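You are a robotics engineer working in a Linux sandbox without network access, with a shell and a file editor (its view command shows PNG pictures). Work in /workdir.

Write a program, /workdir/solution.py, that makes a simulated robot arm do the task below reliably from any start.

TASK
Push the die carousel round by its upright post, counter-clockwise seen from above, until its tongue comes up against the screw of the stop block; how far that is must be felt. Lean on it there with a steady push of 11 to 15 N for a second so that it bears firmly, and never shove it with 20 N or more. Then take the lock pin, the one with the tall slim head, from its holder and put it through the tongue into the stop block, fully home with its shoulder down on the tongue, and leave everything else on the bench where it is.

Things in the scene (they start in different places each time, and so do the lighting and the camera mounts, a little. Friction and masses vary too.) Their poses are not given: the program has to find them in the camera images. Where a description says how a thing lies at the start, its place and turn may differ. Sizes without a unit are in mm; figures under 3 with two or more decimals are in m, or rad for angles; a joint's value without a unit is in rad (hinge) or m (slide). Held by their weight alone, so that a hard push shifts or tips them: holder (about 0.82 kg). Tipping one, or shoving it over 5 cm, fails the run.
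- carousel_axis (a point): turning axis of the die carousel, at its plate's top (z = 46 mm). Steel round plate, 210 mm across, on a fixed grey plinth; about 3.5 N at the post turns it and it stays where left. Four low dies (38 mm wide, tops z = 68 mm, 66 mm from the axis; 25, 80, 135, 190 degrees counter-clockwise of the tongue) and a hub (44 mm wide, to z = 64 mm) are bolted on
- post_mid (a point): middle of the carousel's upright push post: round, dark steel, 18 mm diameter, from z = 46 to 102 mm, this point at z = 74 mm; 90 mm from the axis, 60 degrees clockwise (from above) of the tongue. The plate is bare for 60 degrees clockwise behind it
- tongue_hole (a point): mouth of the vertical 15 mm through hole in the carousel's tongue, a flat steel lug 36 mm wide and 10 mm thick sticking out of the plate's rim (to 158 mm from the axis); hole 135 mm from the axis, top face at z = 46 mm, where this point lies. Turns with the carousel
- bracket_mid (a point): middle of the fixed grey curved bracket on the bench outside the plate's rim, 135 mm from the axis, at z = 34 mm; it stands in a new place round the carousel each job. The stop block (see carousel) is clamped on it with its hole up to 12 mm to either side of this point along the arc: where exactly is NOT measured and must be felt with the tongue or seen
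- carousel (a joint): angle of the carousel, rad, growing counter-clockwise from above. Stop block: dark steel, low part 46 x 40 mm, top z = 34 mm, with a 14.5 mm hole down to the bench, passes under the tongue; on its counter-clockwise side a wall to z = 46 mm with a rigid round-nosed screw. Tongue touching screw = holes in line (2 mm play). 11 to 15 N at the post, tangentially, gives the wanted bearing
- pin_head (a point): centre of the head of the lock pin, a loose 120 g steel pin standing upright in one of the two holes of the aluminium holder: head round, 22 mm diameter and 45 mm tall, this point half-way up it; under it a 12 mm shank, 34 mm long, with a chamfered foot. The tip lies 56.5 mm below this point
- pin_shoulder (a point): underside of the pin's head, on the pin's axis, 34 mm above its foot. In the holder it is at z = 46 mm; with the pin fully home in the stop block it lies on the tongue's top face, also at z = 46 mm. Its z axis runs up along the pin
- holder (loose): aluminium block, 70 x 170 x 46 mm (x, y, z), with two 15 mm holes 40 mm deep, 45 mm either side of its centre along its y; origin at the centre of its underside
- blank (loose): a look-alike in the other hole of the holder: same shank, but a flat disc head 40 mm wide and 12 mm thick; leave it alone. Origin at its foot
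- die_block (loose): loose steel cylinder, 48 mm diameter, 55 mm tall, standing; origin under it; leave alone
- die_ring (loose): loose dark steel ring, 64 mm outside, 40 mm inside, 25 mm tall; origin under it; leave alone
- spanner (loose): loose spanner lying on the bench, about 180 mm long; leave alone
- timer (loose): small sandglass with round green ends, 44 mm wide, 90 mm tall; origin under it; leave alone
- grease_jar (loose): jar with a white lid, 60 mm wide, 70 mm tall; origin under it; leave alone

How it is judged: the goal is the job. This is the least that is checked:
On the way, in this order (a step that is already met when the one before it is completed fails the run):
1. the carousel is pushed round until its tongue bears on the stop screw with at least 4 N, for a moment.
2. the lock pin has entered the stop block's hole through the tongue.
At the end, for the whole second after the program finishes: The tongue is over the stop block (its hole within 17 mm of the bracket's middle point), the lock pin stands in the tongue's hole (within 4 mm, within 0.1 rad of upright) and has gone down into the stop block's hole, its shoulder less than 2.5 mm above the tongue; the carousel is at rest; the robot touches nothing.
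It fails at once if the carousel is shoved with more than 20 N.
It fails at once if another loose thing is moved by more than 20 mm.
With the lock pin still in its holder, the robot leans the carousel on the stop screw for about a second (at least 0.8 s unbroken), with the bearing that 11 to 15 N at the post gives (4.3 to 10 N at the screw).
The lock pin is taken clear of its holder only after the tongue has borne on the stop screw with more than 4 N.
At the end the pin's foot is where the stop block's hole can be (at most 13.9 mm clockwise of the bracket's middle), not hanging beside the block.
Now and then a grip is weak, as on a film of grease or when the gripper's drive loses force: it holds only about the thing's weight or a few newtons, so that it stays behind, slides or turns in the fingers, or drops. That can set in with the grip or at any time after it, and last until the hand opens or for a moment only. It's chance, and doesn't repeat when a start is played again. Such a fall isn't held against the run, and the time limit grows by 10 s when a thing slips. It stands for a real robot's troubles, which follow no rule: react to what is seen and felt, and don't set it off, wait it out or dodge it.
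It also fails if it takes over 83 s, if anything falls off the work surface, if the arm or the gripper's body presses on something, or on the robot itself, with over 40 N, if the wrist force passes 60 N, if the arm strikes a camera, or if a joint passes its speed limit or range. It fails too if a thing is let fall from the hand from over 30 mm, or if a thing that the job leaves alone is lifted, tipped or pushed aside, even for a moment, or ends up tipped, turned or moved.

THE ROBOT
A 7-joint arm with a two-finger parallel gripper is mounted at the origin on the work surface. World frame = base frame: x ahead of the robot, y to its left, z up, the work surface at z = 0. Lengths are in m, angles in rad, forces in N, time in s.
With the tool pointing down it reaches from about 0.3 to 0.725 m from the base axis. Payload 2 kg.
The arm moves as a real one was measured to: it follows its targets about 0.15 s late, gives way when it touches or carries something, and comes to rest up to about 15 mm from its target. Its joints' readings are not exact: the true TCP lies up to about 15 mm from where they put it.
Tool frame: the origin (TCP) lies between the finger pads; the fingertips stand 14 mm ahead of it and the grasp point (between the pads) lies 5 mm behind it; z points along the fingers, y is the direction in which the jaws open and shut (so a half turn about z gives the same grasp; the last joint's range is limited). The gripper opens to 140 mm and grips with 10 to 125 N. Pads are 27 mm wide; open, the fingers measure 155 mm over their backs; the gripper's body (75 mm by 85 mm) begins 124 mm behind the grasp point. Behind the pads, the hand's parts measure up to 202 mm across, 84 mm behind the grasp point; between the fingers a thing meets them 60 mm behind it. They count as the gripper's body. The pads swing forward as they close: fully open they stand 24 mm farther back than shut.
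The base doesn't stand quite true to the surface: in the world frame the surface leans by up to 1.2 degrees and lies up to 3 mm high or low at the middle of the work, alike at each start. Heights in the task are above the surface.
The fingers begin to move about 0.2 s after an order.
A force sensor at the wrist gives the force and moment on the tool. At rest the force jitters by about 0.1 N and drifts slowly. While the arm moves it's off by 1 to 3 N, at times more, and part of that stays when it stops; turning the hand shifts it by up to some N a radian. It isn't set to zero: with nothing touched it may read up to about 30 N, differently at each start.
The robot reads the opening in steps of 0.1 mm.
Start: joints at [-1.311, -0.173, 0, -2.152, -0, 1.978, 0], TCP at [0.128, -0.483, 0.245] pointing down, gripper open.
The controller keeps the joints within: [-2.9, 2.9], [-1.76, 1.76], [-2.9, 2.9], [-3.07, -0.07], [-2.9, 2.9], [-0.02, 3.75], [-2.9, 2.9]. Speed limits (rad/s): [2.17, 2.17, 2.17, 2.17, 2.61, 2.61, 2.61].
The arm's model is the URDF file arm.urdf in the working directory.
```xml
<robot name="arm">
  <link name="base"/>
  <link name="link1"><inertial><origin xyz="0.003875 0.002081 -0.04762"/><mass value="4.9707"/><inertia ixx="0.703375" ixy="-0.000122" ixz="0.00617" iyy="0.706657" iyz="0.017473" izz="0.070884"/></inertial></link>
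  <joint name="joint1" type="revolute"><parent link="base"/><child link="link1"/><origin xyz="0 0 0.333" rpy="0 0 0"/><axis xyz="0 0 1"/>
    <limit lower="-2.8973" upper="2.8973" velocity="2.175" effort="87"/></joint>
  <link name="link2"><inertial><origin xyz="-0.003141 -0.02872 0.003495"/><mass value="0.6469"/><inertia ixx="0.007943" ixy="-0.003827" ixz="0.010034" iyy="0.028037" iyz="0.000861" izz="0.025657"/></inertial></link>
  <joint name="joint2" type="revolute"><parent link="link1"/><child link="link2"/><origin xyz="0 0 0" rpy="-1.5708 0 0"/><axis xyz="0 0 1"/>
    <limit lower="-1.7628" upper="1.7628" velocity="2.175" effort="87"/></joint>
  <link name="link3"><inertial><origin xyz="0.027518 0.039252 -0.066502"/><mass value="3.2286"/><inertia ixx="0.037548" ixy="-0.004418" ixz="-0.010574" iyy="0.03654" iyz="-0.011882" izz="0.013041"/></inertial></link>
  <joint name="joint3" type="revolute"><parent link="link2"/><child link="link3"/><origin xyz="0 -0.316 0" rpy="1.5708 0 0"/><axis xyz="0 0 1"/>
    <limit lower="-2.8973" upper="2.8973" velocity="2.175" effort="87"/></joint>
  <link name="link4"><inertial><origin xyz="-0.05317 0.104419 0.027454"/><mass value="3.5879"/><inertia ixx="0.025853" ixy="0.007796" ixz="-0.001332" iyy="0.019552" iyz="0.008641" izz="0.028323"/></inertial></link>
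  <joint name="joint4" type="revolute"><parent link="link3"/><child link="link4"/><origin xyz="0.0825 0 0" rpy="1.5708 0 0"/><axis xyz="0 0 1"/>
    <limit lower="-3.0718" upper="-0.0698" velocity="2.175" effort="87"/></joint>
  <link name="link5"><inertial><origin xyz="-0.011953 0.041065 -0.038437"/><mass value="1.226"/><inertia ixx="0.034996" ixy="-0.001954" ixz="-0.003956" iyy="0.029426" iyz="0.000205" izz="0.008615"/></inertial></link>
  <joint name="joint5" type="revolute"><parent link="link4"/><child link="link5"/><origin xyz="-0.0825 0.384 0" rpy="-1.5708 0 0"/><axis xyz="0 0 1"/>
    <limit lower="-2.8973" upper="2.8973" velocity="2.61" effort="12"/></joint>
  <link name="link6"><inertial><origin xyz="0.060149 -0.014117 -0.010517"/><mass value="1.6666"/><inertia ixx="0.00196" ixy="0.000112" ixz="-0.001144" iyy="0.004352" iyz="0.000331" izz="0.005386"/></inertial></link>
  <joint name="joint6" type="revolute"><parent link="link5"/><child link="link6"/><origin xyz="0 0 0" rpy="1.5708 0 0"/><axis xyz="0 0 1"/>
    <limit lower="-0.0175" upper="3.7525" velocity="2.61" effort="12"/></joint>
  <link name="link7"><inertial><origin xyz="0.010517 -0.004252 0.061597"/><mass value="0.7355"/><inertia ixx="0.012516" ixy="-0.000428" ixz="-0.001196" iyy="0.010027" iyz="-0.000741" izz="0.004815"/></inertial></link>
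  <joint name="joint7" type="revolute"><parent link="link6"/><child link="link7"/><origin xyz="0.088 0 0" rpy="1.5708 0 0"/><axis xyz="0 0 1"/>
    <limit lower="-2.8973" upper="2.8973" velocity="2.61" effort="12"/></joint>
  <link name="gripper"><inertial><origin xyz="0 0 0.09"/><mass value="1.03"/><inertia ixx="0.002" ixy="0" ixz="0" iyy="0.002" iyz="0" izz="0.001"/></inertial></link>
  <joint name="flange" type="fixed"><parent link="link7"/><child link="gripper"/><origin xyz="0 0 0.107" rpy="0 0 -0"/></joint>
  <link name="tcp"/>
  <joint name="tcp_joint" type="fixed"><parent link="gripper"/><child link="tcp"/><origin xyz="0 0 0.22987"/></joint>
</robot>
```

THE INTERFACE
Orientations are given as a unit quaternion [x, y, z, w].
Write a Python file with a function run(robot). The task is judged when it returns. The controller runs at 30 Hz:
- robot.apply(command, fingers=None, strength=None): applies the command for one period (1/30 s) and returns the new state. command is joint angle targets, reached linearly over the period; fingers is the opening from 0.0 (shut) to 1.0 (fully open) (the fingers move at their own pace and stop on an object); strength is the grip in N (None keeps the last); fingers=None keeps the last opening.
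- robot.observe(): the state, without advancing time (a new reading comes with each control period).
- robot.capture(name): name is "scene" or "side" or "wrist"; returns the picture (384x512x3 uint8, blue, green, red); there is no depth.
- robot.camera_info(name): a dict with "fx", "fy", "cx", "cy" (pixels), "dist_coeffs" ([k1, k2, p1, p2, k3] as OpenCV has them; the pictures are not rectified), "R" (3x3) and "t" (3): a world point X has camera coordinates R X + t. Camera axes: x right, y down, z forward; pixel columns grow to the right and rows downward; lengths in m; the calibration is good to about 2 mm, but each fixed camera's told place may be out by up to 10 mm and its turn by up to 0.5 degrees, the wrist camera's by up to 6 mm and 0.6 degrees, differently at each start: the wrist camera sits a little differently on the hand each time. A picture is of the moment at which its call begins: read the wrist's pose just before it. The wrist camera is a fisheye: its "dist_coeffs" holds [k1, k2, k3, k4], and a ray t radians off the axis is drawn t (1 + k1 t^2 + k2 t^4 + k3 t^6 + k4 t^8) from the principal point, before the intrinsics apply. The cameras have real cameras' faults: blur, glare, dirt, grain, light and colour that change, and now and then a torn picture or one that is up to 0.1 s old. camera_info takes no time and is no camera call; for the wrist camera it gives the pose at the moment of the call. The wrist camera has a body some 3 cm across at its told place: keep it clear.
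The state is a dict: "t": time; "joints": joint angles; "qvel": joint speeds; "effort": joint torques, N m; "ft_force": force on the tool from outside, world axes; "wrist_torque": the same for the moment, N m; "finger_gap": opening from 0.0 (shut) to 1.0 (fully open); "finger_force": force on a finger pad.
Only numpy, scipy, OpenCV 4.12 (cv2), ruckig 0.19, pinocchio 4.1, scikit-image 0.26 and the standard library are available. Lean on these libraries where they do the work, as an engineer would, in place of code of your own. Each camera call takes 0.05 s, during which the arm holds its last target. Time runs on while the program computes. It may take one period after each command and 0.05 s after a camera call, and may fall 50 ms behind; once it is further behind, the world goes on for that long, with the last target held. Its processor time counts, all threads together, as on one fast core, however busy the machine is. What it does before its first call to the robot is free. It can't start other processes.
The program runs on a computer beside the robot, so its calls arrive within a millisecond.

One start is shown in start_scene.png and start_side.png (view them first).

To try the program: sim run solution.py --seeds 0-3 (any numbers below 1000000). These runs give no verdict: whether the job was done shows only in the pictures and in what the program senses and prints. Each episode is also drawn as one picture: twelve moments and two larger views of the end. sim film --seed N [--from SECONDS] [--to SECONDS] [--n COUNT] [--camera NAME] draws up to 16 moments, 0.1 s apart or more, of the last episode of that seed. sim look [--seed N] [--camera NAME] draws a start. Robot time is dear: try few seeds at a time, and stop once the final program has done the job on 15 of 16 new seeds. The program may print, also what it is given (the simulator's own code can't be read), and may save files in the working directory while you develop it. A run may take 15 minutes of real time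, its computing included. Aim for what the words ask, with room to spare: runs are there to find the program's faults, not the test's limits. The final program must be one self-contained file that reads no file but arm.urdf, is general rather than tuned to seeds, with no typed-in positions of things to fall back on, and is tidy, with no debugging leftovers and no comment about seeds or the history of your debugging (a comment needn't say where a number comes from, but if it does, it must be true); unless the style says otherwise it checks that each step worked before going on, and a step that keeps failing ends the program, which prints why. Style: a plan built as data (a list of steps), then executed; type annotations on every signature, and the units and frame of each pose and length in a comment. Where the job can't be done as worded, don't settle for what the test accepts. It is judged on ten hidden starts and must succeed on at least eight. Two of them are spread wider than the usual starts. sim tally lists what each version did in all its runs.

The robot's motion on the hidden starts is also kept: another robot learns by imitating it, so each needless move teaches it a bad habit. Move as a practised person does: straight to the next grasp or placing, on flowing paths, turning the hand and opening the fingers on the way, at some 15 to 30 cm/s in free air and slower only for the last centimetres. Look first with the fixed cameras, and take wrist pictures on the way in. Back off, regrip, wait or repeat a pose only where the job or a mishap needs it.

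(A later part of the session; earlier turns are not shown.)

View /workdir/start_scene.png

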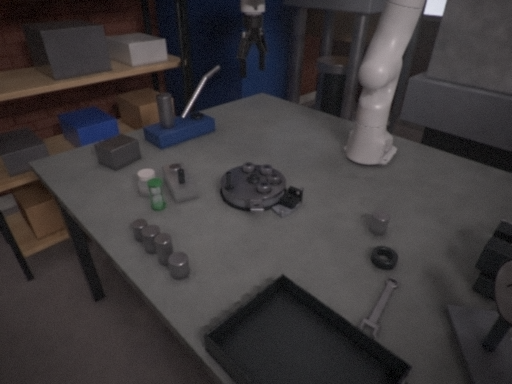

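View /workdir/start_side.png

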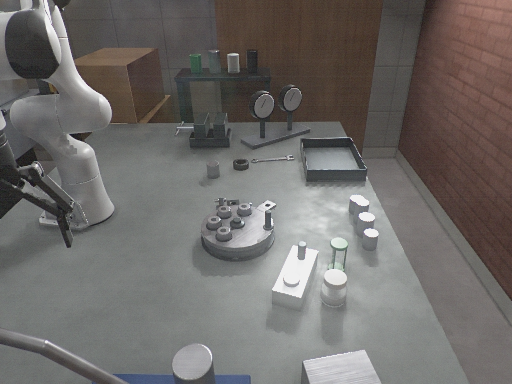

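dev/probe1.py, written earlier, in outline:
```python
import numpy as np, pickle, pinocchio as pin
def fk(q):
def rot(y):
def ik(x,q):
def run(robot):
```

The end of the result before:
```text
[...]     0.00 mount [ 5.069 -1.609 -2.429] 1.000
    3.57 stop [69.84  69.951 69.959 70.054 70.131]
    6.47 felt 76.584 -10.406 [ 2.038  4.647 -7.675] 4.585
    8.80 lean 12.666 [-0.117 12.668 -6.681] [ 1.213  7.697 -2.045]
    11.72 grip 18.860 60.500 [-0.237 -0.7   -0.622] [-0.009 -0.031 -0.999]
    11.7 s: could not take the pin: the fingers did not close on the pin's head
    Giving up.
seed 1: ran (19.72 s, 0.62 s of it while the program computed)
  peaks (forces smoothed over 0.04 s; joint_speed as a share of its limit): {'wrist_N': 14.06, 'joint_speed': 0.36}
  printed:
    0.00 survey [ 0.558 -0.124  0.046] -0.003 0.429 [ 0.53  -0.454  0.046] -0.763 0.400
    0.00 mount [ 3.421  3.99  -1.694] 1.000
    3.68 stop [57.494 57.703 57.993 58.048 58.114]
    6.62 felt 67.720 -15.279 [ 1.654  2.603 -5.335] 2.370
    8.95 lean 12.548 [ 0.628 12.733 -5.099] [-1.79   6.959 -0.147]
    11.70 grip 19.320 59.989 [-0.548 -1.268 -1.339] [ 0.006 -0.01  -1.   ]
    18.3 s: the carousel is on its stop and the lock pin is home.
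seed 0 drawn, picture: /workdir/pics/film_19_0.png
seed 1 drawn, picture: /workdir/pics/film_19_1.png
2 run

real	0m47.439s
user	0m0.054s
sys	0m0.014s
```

```bash
cd /workdir; cat > dev/log.py <<'E'
import sys,pickle;sys.path.insert(0,'dev')
from lib import *;from probe1 import fk
np.set_printoptions(precision=1,suppress=True,linewidth=220,formatter={'float':lambda x:'%6.1f'%x})
d=pickle.load(open(f'data/r_{sys.argv[1]}.pkl','rb'));a,b,n=float(sys.argv[2]),float(sys.argv[3]),int(sys.argv[4])
L=d['log'];ts=np.array([l[2]['t'] for l in L]);S=np.array([l[0] for l in L]);f0=None;out=[]
for k,(r,q,s,trim,f) in enumerate(L):
    if a<=s['t']<=b and k%n==0:
        if f0 is None:f0=s['ft_force'];m0=s['wrist_torque']
        rd=np.array([np.interp(s['t']-.055,ts,c) for c in S.T]);e=difference(fk(s['joints']),stance_pose(rd))*[1e3,1e3,1e3,57,57,57]
        out.append((s['t'],' '.join(map(str,(r[:4]*[1e3,1e3,1e3,57.3],'e',e,'F',s['ft_force']-f0,'trim',trim,'%.1f %.0f'%(s['finger_gap']*140,s['finger_force']))))))
out+=[(t+1e-4,' '.join(map(str,m))) for t,m in d['msg'] if a<=t<=b and m[0]!='ins']
for t,m in sorted(out):print('%.2f'%t,m)
E
python3 dev/log.py 1 0 19 4; sim film --seed 1 --from 4 --to 9 --n 6 --camera wrist
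```

View /workdir/pics/film_19_1.png

```text
0.00 STEP align the wrist camera
0.00 STEP find the carousel and the holder
0.00 STEP reach behind the post
0.00 mount [   3.4    4.0   -1.7] 1.0
0.00 survey [   0.6   -0.1    0.0] -0.0030763915243232436 0.42861276865005493 [   0.5   -0.5    0.0] -0.7626251954506464 0.4000498056411743
0.90 [ 128.5 -483.1  244.9  -75.1] e [  -0.0   -0.0    0.0    0.0    0.0   -0.0] F [   0.0    0.0    0.0] trim [   0.0    0.0    0.0] 140.0 0
1.03 [ 137.5 -474.2  239.0  -74.5] e [  -2.6   -1.9    1.9    0.2    0.1   -0.2] F [  -2.3   -2.2    1.8] trim [   0.5    0.5   -0.5] 140.0 0
1.17 [ 159.9 -455.8  232.8  -74.1] e [  -2.1   -0.7   -1.1    0.5    0.2    0.2] F [  -2.1   -1.1   -1.3] trim [   1.0    1.0   -0.8] 117.6 0
1.30 [ 192.9 -434.2  227.4  -73.7] e [  -0.4    1.5   -2.4    0.4    0.3    0.3] F [  -0.3    0.5    0.1] trim [   1.4    0.9   -0.3] 84.3 0
1.43 [ 227.5 -415.0  222.9  -73.2] e [  -1.0    1.3    0.8   -0.1    0.1    0.1] F [   1.5    1.3   -0.6] trim [   1.6    0.4    0.0] 50.9 0
1.57 [ 262.2 -396.0  213.8  -72.8] e [  -2.0   -0.2    3.3   -0.2   -0.1    0.0] F [  -0.4    0.5    0.4] trim [   2.0    0.2   -0.4] 17.7 0
1.70 [ 296.9 -377.1  206.7  -72.3] e [  -0.9   -0.1    1.1   -0.2   -0.1    0.1] F [  -0.7   -0.5   -0.4] trim [   2.5    0.3   -0.9] 0.0 0
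1.83 [ 331.6 -358.1  200.7  -71.8] e [   0.4    0.5   -1.3   -0.2   -0.1    0.1] F [   0.3    0.7    0.8] trim [   2.6    0.3   -0.9] 0.0 0
1.97 [ 366.3 -339.1  194.6  -71.4] e [   0.6   -0.6    0.3   -0.2   -0.2    0.1] F [   0.1    1.1    0.4] trim [   2.5    0.2   -0.6] 0.0 0
2.15 [ 414.0 -312.6  185.8  -70.6] e [  -2.7   -2.7    2.2   -0.1   -0.2   -0.1] F [  -0.7    0.2    0.1] trim [   2.8    0.7   -1.1] 0.0 0
2.33 [ 461.7 -286.2  177.0  -69.9] e [   2.1    2.5   -0.2    0.0   -0.3    0.1] F [   1.6    1.1    0.3] trim [   3.3    1.2   -1.6] 0.0 0
2.47 [ 496.4 -267.2  170.6  -69.3] e [   0.7    2.1   -1.0    0.2   -0.3   -0.0] F [   0.2   -0.1   -0.3] trim [   2.9    0.7   -1.3] 0.0 0
2.65 [ 540.5 -243.9  163.1  -68.8] e [   1.1   -0.9    0.4    0.2   -0.6   -0.0] F [  -1.2   -0.6    0.2] trim [   2.7    0.7   -1.4] 0.0 0
2.83 [ 562.6 -230.5  156.7  -68.4] e [   4.5    2.7   -0.6    0.2   -0.3   -0.0] F [   2.0    0.9    0.1] trim [   2.5    0.9   -1.6] 0.0 0
2.97 [ 564.4 -222.5  149.9  -68.3] e [   3.6    1.8   -0.7    0.4    0.0   -0.0] F [   0.9    0.9    0.2] trim [   2.0    0.4   -1.4] 0.0 0
3.15 [ 563.9 -221.5  127.2  -68.3] e [   0.6    1.2    2.3    0.2   -0.1   -0.1] F [   0.3    0.5    1.5] trim [   1.5    0.1   -1.6] 0.0 0
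3.33 [ 563.9 -221.5  101.9  -68.2] e [  -0.4    1.5    1.4    0.1   -0.1   -0.0] F [  -0.6    0.3   -0.8] trim [   1.4   -0.3   -2.1] 0.0 0
3.47 [ 564.0 -221.4   88.6  -68.1] e [   0.9    0.7   -1.0    0.1   -0.1    0.0] F [   0.2    0.3   -1.0] trim [   1.4   -0.7   -2.3] 0.0 0
3.65 [ 564.9 -220.4   86.3  -68.0] e [   1.8   -0.6   -2.8    0.1   -0.2   -0.0] F [   0.2    0.3    0.4] trim [   1.0   -0.7   -2.1] 0.0 0
3.68 STEP push to the stop
3.68 stop [  57.5   57.7   58.0   58.0   58.1]
3.78 [ 566.2 -220.1   86.3  -67.2] e [   1.2   -1.0   -2.8    0.1   -0.2   -0.3] F [   0.0    0.2   -0.2] trim [   0.7   -0.3   -1.6] 0.0 0
3.92 [ 570.8 -218.9   86.3  -64.2] e [  -0.9   -0.0   -0.9    0.1   -0.1   -0.9] F [  -0.8    0.2   -0.6] trim [   0.6   -0.1   -1.1] 0.0 0
4.05 [ 576.0 -217.3   86.4  -60.8] e [  -0.6    1.2    1.8    0.1   -0.1   -0.4] F [   0.3    0.9    0.6] trim [   0.8   -0.4   -1.2] 0.0 0
4.18 [ 581.0 -215.3   86.4  -57.4] e [  -1.8   -0.1    0.7    0.0    0.2   -0.3] F [  -3.5    0.5    6.2] trim [   0.9   -0.7   -1.6] -0.0 4
4.32 [ 588.0 -212.0   86.4  -52.6] e [  -6.3   -2.5    1.1    0.0    0.6   -0.7] F [  -4.3   -0.8    3.5] trim [   1.2   -1.0   -2.0] -0.0 3
4.45 [ 597.5 -206.2   86.4  -45.6] e [  -8.8   -5.0    1.0   -0.0    0.4   -1.1] F [  -5.8   -1.1    4.2] trim [   1.6   -1.5   -2.3] -0.0 3
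4.58 [ 607.0 -198.7   86.4  -37.9] e [  -8.3   -6.8    1.0   -0.2    0.4   -0.7] F [  -4.9   -1.7    4.5] trim [   2.1   -2.0   -2.7] -0.0 3
4.72 [ 615.4 -189.9   86.3  -30.3] e [  -6.2   -7.6    1.0   -0.3    0.4   -0.5] F [  -4.5   -1.5    4.8] trim [   2.6   -2.3   -3.0] -0.0 3
4.85 [ 622.5 -180.3   86.3  -22.8] e [  -4.5   -8.1    1.0   -0.2    0.2   -0.6] F [  -4.4   -1.3    5.0] trim [   2.9   -2.5   -3.4] -0.0 3
4.98 [ 626.7 -173.0   86.2  -17.5] e [  -2.4   -7.5    0.9   -0.2    0.0   -0.1] F [  -4.9   -1.5    5.8] trim [   3.1   -2.6   -3.7] -0.0 3
5.12 [ 629.0 -168.0   86.1  -14.1] e [  -1.0   -6.3    1.0   -0.3   -0.1   -0.0] F [  -3.5   -0.7    4.9] trim [   3.0   -2.5   -4.0] -0.0 3
5.25 [ 630.4 -164.7   86.1  -11.8] e [  -0.8   -6.6    1.0   -0.3   -0.1   -0.1] F [  -3.0   -0.7    4.1] trim [   2.8   -2.5   -4.3] -0.0 3
5.38 [ 631.5 -161.9   86.0   -9.9] e [  -1.0   -7.7    1.0   -0.2   -0.2   -0.3] F [  -2.9   -1.7    4.7] trim [   2.6   -2.5   -4.7] -0.0 3
5.52 [ 632.4 -159.1   86.0   -8.1] e [  -1.2   -8.8    1.0   -0.2   -0.2   -0.4] F [  -2.9   -2.0    5.6] trim [   2.5   -2.4   -5.0] -0.0 3
5.65 [ 633.3 -156.2   85.9   -6.2] e [  -0.8   -8.8    1.0   -0.2   -0.2   -0.4] F [  -2.6   -2.0    5.1] trim [   2.5   -2.4   -5.0] -0.0 3
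5.78 [ 634.1 -153.4   85.9   -4.3] e [  -0.4   -8.4    1.0   -0.2   -0.2   -0.4] F [  -2.2   -1.8    5.2] trim [   2.4   -2.4   -5.0] -0.0 3
5.92 [ 634.8 -150.5   85.8   -2.5] e [  -0.1   -8.6    1.1   -0.2   -0.3   -0.4] F [  -2.3   -1.7    5.1] trim [   2.2   -2.4   -5.0] -0.0 3
6.05 [ 635.3 -147.5   85.8   -0.6] e [   0.0   -9.2    1.1   -0.2   -0.3   -0.4] F [  -1.3   -2.5    5.5] trim [   2.1   -2.4   -5.0] -0.0 3
6.18 [ 635.8 -144.6   85.8    1.3] e [   0.3   -9.6    1.1   -0.2   -0.3   -0.4] F [  -1.4   -2.3    5.2] trim [   2.1   -2.4   -5.0] -0.0 3
6.32 [ 636.2 -141.6   85.7    3.1] e [   0.6   -9.6    1.2   -0.3   -0.3   -0.4] F [  -1.3   -2.2    4.8] trim [   2.0   -2.4   -5.0] -0.0 3
6.45 [ 636.5 -138.7   85.6    5.0] e [   0.7  -11.0    1.3   -0.4   -0.3   -0.4] F [  -0.0   -3.8    4.2] trim [   2.0   -2.4   -5.0] -0.0 4
6.58 [ 636.7 -135.7   85.6    6.9] e [   0.7  -13.8    1.3   -0.4   -0.3   -0.5] F [  -0.4   -5.3    4.6] trim [   2.1   -2.4   -5.0] -0.0 4
6.62 STEP lean on the stop
6.62 felt 67.72007863512573 -15.279472178606234 [   1.7    2.6   -5.3] 2.3703649450450865
6.72 [ 636.7 -135.0   85.6    7.4] e [   0.9  -15.6    1.4   -0.5   -0.3   -0.0] F [  -1.0   -7.0    4.5] trim [   2.1   -2.4   -5.0] -0.0 5
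6.85 [ 636.7 -135.0   85.6    7.4] e [   1.0  -15.4    1.4   -0.5   -0.3   -0.0] F [  -1.2   -8.0    4.7] trim [   2.1   -2.4   -5.0] -0.0 6
6.98 [ 636.7 -135.0   85.6    7.4] e [   1.0  -15.2    1.3   -0.4   -0.3    0.0] F [  -1.3  -10.0    4.9] trim [   2.1   -2.4   -5.0] -0.0 7
7.12 [ 636.7 -135.0   85.6    7.4] e [   1.0  -15.1    1.3   -0.4   -0.3    0.0] F [  -1.1  -11.0    5.0] trim [   2.1   -2.4   -5.0] -0.0 7
7.25 [ 636.7 -135.0   85.6    7.4] e [   1.0  -15.0    1.3   -0.4   -0.3    0.0] F [  -0.8  -11.5    4.9] trim [   2.1   -2.4   -5.0] -0.0 7
7.38 [ 636.7 -135.0   85.6    7.4] e [   1.0  -15.0    1.3   -0.4   -0.3    0.0] F [  -0.7  -11.7    4.9] trim [   2.1   -2.4   -5.0] -0.0 8
7.52 [ 636.7 -135.0   85.6    7.4] e [   1.0  -15.0    1.3   -0.4   -0.3    0.0] F [  -0.7  -11.8    4.9] trim [   2.1   -2.4   -5.0] -0.0 8
7.65 [ 636.7 -135.0   85.6    7.4] e [   0.9  -15.0    1.3   -0.4   -0.2    0.0] F [  -0.5  -11.8    4.9] trim [   2.1   -2.4   -5.0] -0.0 8
7.78 [ 636.7 -135.0   85.6    7.4] e [   0.9  -15.0    1.3   -0.4   -0.2    0.0] F [  -0.5  -11.9    4.9] trim [   2.1   -2.4   -5.0] -0.0 8
7.92 [ 636.7 -135.0   85.6    7.4] e [   0.9  -15.0    1.3   -0.4   -0.2    0.0] F [  -0.4  -11.9    4.9] trim [   2.1   -2.4   -5.0] -0.0 8
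8.05 [ 636.7 -135.0   85.6    7.4] e [   0.9  -15.0    1.3   -0.4   -0.2    0.0] F [  -0.3  -11.8    4.9] trim [   2.1   -2.4   -5.0] -0.0 8
8.18 [ 636.7 -135.0   85.6    7.4] e [   0.9  -15.0    1.3   -0.4   -0.2    0.0] F [  -0.2  -11.9    4.9] trim [   2.1   -2.4   -5.0] -0.0 8
8.32 [ 637.2 -142.5   86.2    7.4] e [   0.9  -15.0    1.3   -0.4   -0.2    0.0] F [  -0.3  -11.9    4.9] trim [   2.1   -2.3   -5.0] -0.0 8
8.45 [ 637.6 -145.8   86.4    7.4] e [   0.2   -7.1    0.6   -0.5   -0.2    0.0] F [  -0.1   -5.2    3.6] trim [   1.9   -1.8   -5.0] -0.0 5
8.58 [ 638.0 -152.5   86.6    7.4] e [   0.0   -2.3    0.4   -0.5   -0.2   -0.1] F [  -1.2    1.2    3.8] trim [   1.9   -1.3   -5.0] -0.0 1
8.72 [ 638.5 -156.8   86.8    7.4] e [   0.8    0.4   -1.6   -0.4   -0.1   -0.1] F [   0.3    1.5    0.1] trim [   1.8   -1.1   -4.9] -0.0 0
8.85 [ 638.6 -156.9   86.9    7.4] e [   0.4   -2.4   -4.9   -0.3    0.0   -0.1] F [   0.6    0.9   -0.5] trim [   1.5   -0.9   -4.4] -0.0 0
8.95 STEP take the pin
8.95 lean 12.54760908379319 [   0.6   12.7   -5.1] [  -1.8    7.0   -0.1]
8.98 [ 638.6 -156.9   86.9    7.4] e [   1.2   -3.3   -4.0   -0.3   -0.1   -0.1] F [   0.2    1.1    0.0] trim [   1.4   -0.4   -3.9] -0.0 0
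9.12 [ 638.6 -156.9   90.7    7.4] e [   1.9   -0.9   -3.8   -0.2   -0.2    0.0] F [   0.4    1.4   -0.6] trim [   0.9    0.1   -3.4] -0.0 0
9.25 [ 638.6 -156.9  105.9    7.4] e [   1.5   -0.4   -5.1   -0.2   -0.1   -0.0] F [   0.7    1.6   -1.0] trim [   0.4    0.3   -2.9] -0.0 0
9.38 [ 637.7 -157.8  125.5    7.4] e [   1.2   -0.5   -4.4   -0.1    0.1   -0.1] F [  -0.2    1.1   -0.1] trim [  -0.1    0.5   -2.4] -0.0 0
9.52 [ 629.9 -167.2  137.6    7.4] e [   1.0    1.5   -2.3   -0.1    0.3   -0.1] F [   1.0    3.2    1.3] trim [  -0.5    0.5   -1.9] 6.0 0
9.70 [ 614.3 -202.5  139.4    7.4] e [  -1.6    2.8   -1.6   -0.1    0.6   -0.1] F [   0.1    1.8    0.8] trim [  -0.9   -0.0   -1.4] 51.5 0
9.83 [ 606.3 -236.8  139.4    7.4] e [  -3.8    3.4   -1.9   -0.1    0.5   -0.1] F [   0.2    1.6   -0.3] trim [  -0.4   -0.5   -0.9] 56.0 0
10.02 [ 594.9 -284.3  139.4    7.4] e [  -0.2    0.3    2.3   -0.3   -0.2   -0.1] F [  -0.2   -0.8    0.6] trim [  -0.1   -0.9   -0.9] 56.0 0
10.15 [ 586.4 -319.0  139.4    7.4] e [   0.9    2.6    0.4   -0.2   -0.1   -0.1] F [   0.8    1.7    1.1] trim [  -0.3   -1.3   -1.3] 56.0 0
10.33 [ 574.2 -366.7  139.4    7.4] e [  -0.1    2.2   -2.5   -0.1    0.1   -0.1] F [   1.3    1.4   -0.8] trim [  -0.4   -1.8   -1.0] 56.0 0
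10.52 [ 561.3 -410.8  139.4    7.4] e [   0.6   -0.8    1.3   -0.2   -0.2   -0.2] F [  -0.1   -2.3    0.2] trim [  -0.5   -2.0   -0.7] 56.0 0
10.65 [ 552.3 -429.6  138.6    7.4] e [   0.8   -0.4    1.2   -0.1   -0.1   -0.1] F [   0.4    0.0    0.3] trim [  -0.8   -1.9   -1.2] 56.0 0
10.83 [ 549.4 -433.9  125.2    7.4] e [  -2.8   -0.5    0.2    0.4    0.3   -0.1] F [  -0.8    0.7    0.8] trim [  -0.6   -1.8   -1.3] 56.0 0
11.02 [ 548.2 -426.7  106.9    7.4] e [   0.9   -1.6    0.4    0.1   -0.1    0.1] F [   0.2    1.5   -0.7] trim [  -0.3   -1.5   -1.5] 56.0 0
11.15 [ 547.3 -428.2   93.5    7.4] e [   0.8    1.5   -0.2    0.1   -0.1    0.0] F [   0.6    2.1   -0.3] trim [  -0.7   -1.3   -1.6] 56.0 0
11.33 [ 546.3 -432.5   77.2    7.4] e [  -1.9    0.8    1.3    0.0    0.1   -0.2] F [   0.3    2.1    0.3] trim [  -0.5   -1.7   -1.8] 56.0 0
11.47 [ 545.7 -434.4   74.4    7.4] e [  -1.3   -1.3   -0.8   -0.1   -0.1   -0.2] F [   0.5    0.5   -0.9] trim [   0.0   -1.7   -2.1] 56.0 0
11.60 [ 545.7 -434.4   74.4    7.4] e [  -0.4   -1.2   -2.2   -0.0   -0.1   -0.2] F [   0.3    1.4   -0.4] trim [   0.3   -1.3   -1.7] 42.0 0
11.70 STEP bring the pin
11.70 grip 19.32 59.98866342008114 [  -0.5   -1.3   -1.3] [   0.0   -0.0   -1.0]
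11.73 [ 545.7 -434.4   74.5    7.4] e [   1.1   -1.3   -0.9   -0.1   -0.2   -0.1] F [   1.1    0.9   -0.7] trim [   0.3   -0.9   -1.2] 19.3 60
11.87 [ 545.7 -434.4   78.3    7.4] e [   0.8   -1.0   -2.0   -0.1   -0.1   -0.1] F [   0.2    1.2   -1.6] trim [  -0.1   -0.5   -0.8] 19.3 60
12.00 [ 545.7 -434.4   94.7    7.4] e [   0.3   -1.0   -5.2   -0.0    0.0   -0.1] F [   0.9    0.9   -3.3] trim [  -0.3   -0.2   -0.3] 20.9 21
12.13 [ 545.7 -434.4  123.1    7.4] e [   0.3   -2.2   -4.8   -0.2    0.1   -0.2] F [   0.6    1.3   -2.6] trim [  -0.4    0.3    0.2] 21.0 19
12.27 [ 545.7 -434.4  153.5    7.4] e [  -0.6   -1.4   -1.8   -0.2    0.2   -0.2] F [   0.4    1.9   -0.7] trim [  -0.5    0.8    0.7] 21.0 19
12.40 [ 547.6 -432.4  174.4    7.4] e [  -1.3    0.7   -0.2    0.0    0.2   -0.1] F [  -0.1    0.5    1.3] trim [  -0.2    1.0    1.0] 21.0 19
12.53 [ 552.5 -419.6  181.7    7.4] e [  -0.8   -0.4   -0.5    0.1    0.2    0.2] F [  -0.3   -0.0    0.3] trim [   0.3    0.8    1.0] 21.0 19
12.67 [ 557.5 -392.9  182.1    7.4] e [   0.2   -2.3   -1.3    0.1    0.4    0.2] F [   0.7   -0.5   -0.1] trim [   0.3    1.1    1.3] 21.0 19
12.80 [ 562.5 -358.7  182.1    7.4] e [   1.5   -1.7   -1.4    0.1    0.2    0.1] F [   0.8    0.7   -1.1] trim [   0.0    1.6    1.7] 21.0 19
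12.93 [ 567.5 -324.0  182.1    7.4] e [  -0.2    0.8    0.2    0.1    0.2    0.1] F [   1.3    1.9   -0.2] trim [  -0.4    1.8    2.0] 21.0 19
13.07 [ 572.5 -289.3  182.1    7.4] e [  -2.1    0.4    1.1    0.0    0.3    0.1] F [   0.0    1.5   -0.6] trim [  -0.0    1.6    1.8] 21.0 19
13.20 [ 577.4 -254.6  182.1    7.4] e [  -1.1   -1.0   -0.0   -0.0    0.2    0.1] F [   0.1    1.3   -0.3] trim [   0.5    1.7    1.5] 21.0 19
13.38 [ 584.5 -206.9  182.1    7.4] e [   0.6   -2.8   -1.2    0.0    0.0    0.0] F [  -0.0    0.7   -1.8] trim [   0.5    2.1    1.8] 21.0 19
13.57 [ 591.6 -159.3  182.1    7.4] e [   0.8    1.4    0.4    0.0    0.1    0.1] F [   0.6    2.2   -0.4] trim [   0.3    2.6    2.1] 21.0 19
13.70 [ 597.0 -124.6  182.1    7.4] e [  -0.6   -0.6    1.1   -0.0    0.1    0.1] F [   0.0    0.7   -1.8] trim [   0.3    2.4    1.8] 21.0 19
13.88 [ 604.6  -76.9  182.1    7.4] e [  -0.3   -0.8   -0.2   -0.0    0.1    0.1] F [   1.5    3.2   -0.9] trim [   0.5    2.7    1.6] 21.0 19
14.02 [ 610.2  -45.1  182.1    7.4] e [  -1.0   -0.5    0.3    0.0   -0.0    0.1] F [   0.1    1.1   -1.7] trim [   0.7    3.1    1.6] 21.0 19
14.20 [ 616.4  -21.5  181.8    7.4] e [   1.3    4.6    1.9    0.1   -0.4    0.1] F [   0.5    1.6   -0.1] trim [   0.8    3.0    1.3] 21.0 19
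14.38 [ 617.9  -18.9  170.5    7.4] e [  -0.0    3.3    1.0    0.2    0.2   -0.1] F [   0.0    1.5    0.1] trim [   0.3    2.5    0.8] 21.0 19
14.52 [ 618.8  -19.3  154.6    7.4] e [  -0.5    2.4    1.9    0.3    0.3   -0.2] F [   0.0    1.6   -0.7] trim [   0.6    2.0    0.4] 21.0 19
14.70 [ 620.0  -19.7  132.6    7.4] e [   0.0    3.5    0.9    0.4   -0.0   -0.2] F [   0.7    1.3   -0.3] trim [   0.6    1.5   -0.0] 21.0 19
14.88 [ 621.2  -19.9  113.4    7.4] e [  -0.3    2.7   -0.2    0.3    0.0   -0.1] F [   0.5    1.3   -1.2] trim [   0.6    1.0   -0.3] 21.0 19
14.98 STEP insert the pin
15.02 [ 621.8  -19.7  109.4    7.4] e [   0.4    1.6   -1.4    0.3   -0.0   -0.0] F [   0.5    0.6   -1.9] trim [   0.6    0.5   -0.2] 21.0 19
15.15 [ 622.0  -19.6  106.2    7.4] e [   0.1    1.4   -0.0    0.3    0.0   -0.0] F [   0.2    1.1   -0.7] trim [   0.5    0.0   -0.2] 21.0 19
15.28 [ 622.1  -19.6  102.9    7.4] e [   0.2    1.0    0.4    0.2    0.0    0.1] F [   0.3    1.5   -1.0] trim [   0.5   -0.4   -0.2] 21.0 19
15.42 [ 622.1  -19.5   99.6    7.4] e [  -0.0    0.8   -0.3    0.2    0.0    0.1] F [   0.6    1.3   -0.7] trim [   0.5   -0.7   -0.2] 21.0 19
15.55 [ 622.1  -19.5   96.2    7.4] e [  -0.0    0.7   -0.7    0.1    0.0    0.1] F [   0.2    1.4   -1.1] trim [   0.5   -0.9   -0.2] 21.0 19
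15.68 [ 622.2  -19.4   92.9    7.4] e [   0.1    0.6   -0.4    0.1    0.0    0.1] F [   0.2    1.6   -1.2] trim [   0.5   -1.2   -0.2] 21.0 19
15.82 [ 622.2  -19.4   89.6    7.4] e [  -0.1    0.4   -0.3    0.1    0.0    0.1] F [   0.1    1.5   -1.3] trim [   0.4   -1.3   -0.2] 21.0 19
15.95 [ 622.2  -19.4   85.4    7.4] e [  -0.3    0.4   -0.3    0.1    0.1    0.1] F [   0.1    1.5   -0.8] trim [   0.5   -1.5   -0.2] 21.0 19
16.08 [ 622.2  -19.4   78.9    7.4] e [  -0.3    0.4    1.5    0.1    0.1    0.0] F [  -0.1    1.4   -0.6] trim [   0.6   -1.6   -0.2] 21.0 19
16.22 [ 622.2  -19.4   72.4    7.4] e [  -0.6    0.5    0.5    0.1    0.1    0.1] F [  -0.4    2.1   -0.9] trim [   0.7   -1.7   -0.2] 21.0 19
16.35 [ 622.2  -19.4   69.2    7.4] e [   0.1    0.6   -1.2    0.1    0.0    0.1] F [  -0.4    2.5    1.2] trim [   0.9   -1.9   -0.2] 21.0 19
16.48 [ 622.1  -19.2   66.8    7.4] e [   0.7    0.6    0.8    0.1   -0.0    0.0] F [  -0.6    2.8    1.4] trim [   0.9   -1.9   -0.2] 21.0 19
16.62 [ 622.0  -19.0   64.7    7.4] e [   0.8    0.4    2.9    0.2   -0.0   -0.0] F [  -0.4    3.1    2.3] trim [   0.9   -1.9   -0.2] 21.0 19
16.75 [ 621.9  -18.7   62.8    7.4] e [   1.1    0.2    3.7    0.2   -0.1   -0.0] F [  -0.4    3.1    2.5] trim [   0.9   -1.9   -0.2] 21.0 19
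16.88 [ 621.9  -18.5   61.0    7.4] e [   1.4    0.0    3.6    0.2   -0.1   -0.0] F [   0.0    2.8    2.1] trim [   0.9   -1.9   -0.2] 21.2 19
17.02 [ 621.9  -18.3   59.1    7.4] e [   1.7   -0.1    3.4    0.2   -0.1   -0.0] F [  -0.1    3.0    2.2] trim [   0.9   -1.9   -0.2] 21.2 19
17.08 STEP let go
17.15 [ 622.0  -18.2   57.7    7.4] e [   2.0   -0.3    4.6    0.2   -0.1   -0.0] F [  -0.5    3.2    5.0] trim [   0.6   -1.8   -0.5] 21.3 19
17.28 [ 623.0  -18.4   60.6    7.4] e [   1.3   -0.2    3.7    0.2   -0.1   -0.0] F [  -0.5    3.3    5.9] trim [   0.1   -1.8   -1.0] 21.3 19
17.42 [ 623.8  -18.5   62.7    7.4] e [  -0.5   -0.6   -0.2    0.1    0.0    0.0] F [   0.3    1.2    0.3] trim [  -0.1   -1.7   -1.4] 52.0 0
17.55 [ 623.8  -18.5   64.2    7.4] e [  -1.1   -0.7   -1.4    0.0    0.1    0.0] F [  -0.0    1.6   -0.3] trim [   0.2   -1.5   -1.2] 56.0 0
17.68 [ 623.8  -18.5   75.8    7.4] e [   1.7   -1.0   -3.1    0.0   -0.2    0.0] F [   0.1    1.3   -1.5] trim [   0.2   -1.2   -0.7] 56.0 0
17.82 [ 623.8  -18.5   98.1    7.4] e [   2.6   -2.0   -4.1   -0.1   -0.1    0.0] F [   0.8    1.5   -1.6] trim [  -0.3   -0.8   -0.2] 56.0 0
17.95 [ 623.8  -18.5  120.2    7.4] e [   0.7   -3.0   -1.8   -0.3    0.1   -0.1] F [   0.5    1.3    0.1] trim [  -0.7   -0.3    0.3] 56.0 0
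18.08 [ 623.8  -18.5  131.3    7.4] e [  -1.2   -2.0    0.9   -0.3    0.2   -0.2] F [   0.5    1.5    1.6] trim [  -0.7    0.2    0.5] 56.0 0
18.22 [ 623.8  -18.5  132.7    7.4] e [  -1.3   -0.9    0.7   -0.2    0.2   -0.2] F [  -0.2    1.2   -0.2] trim [  -0.3    0.6    0.2] 56.0 0
picture: /workdir/pics/part_0_1.png
```

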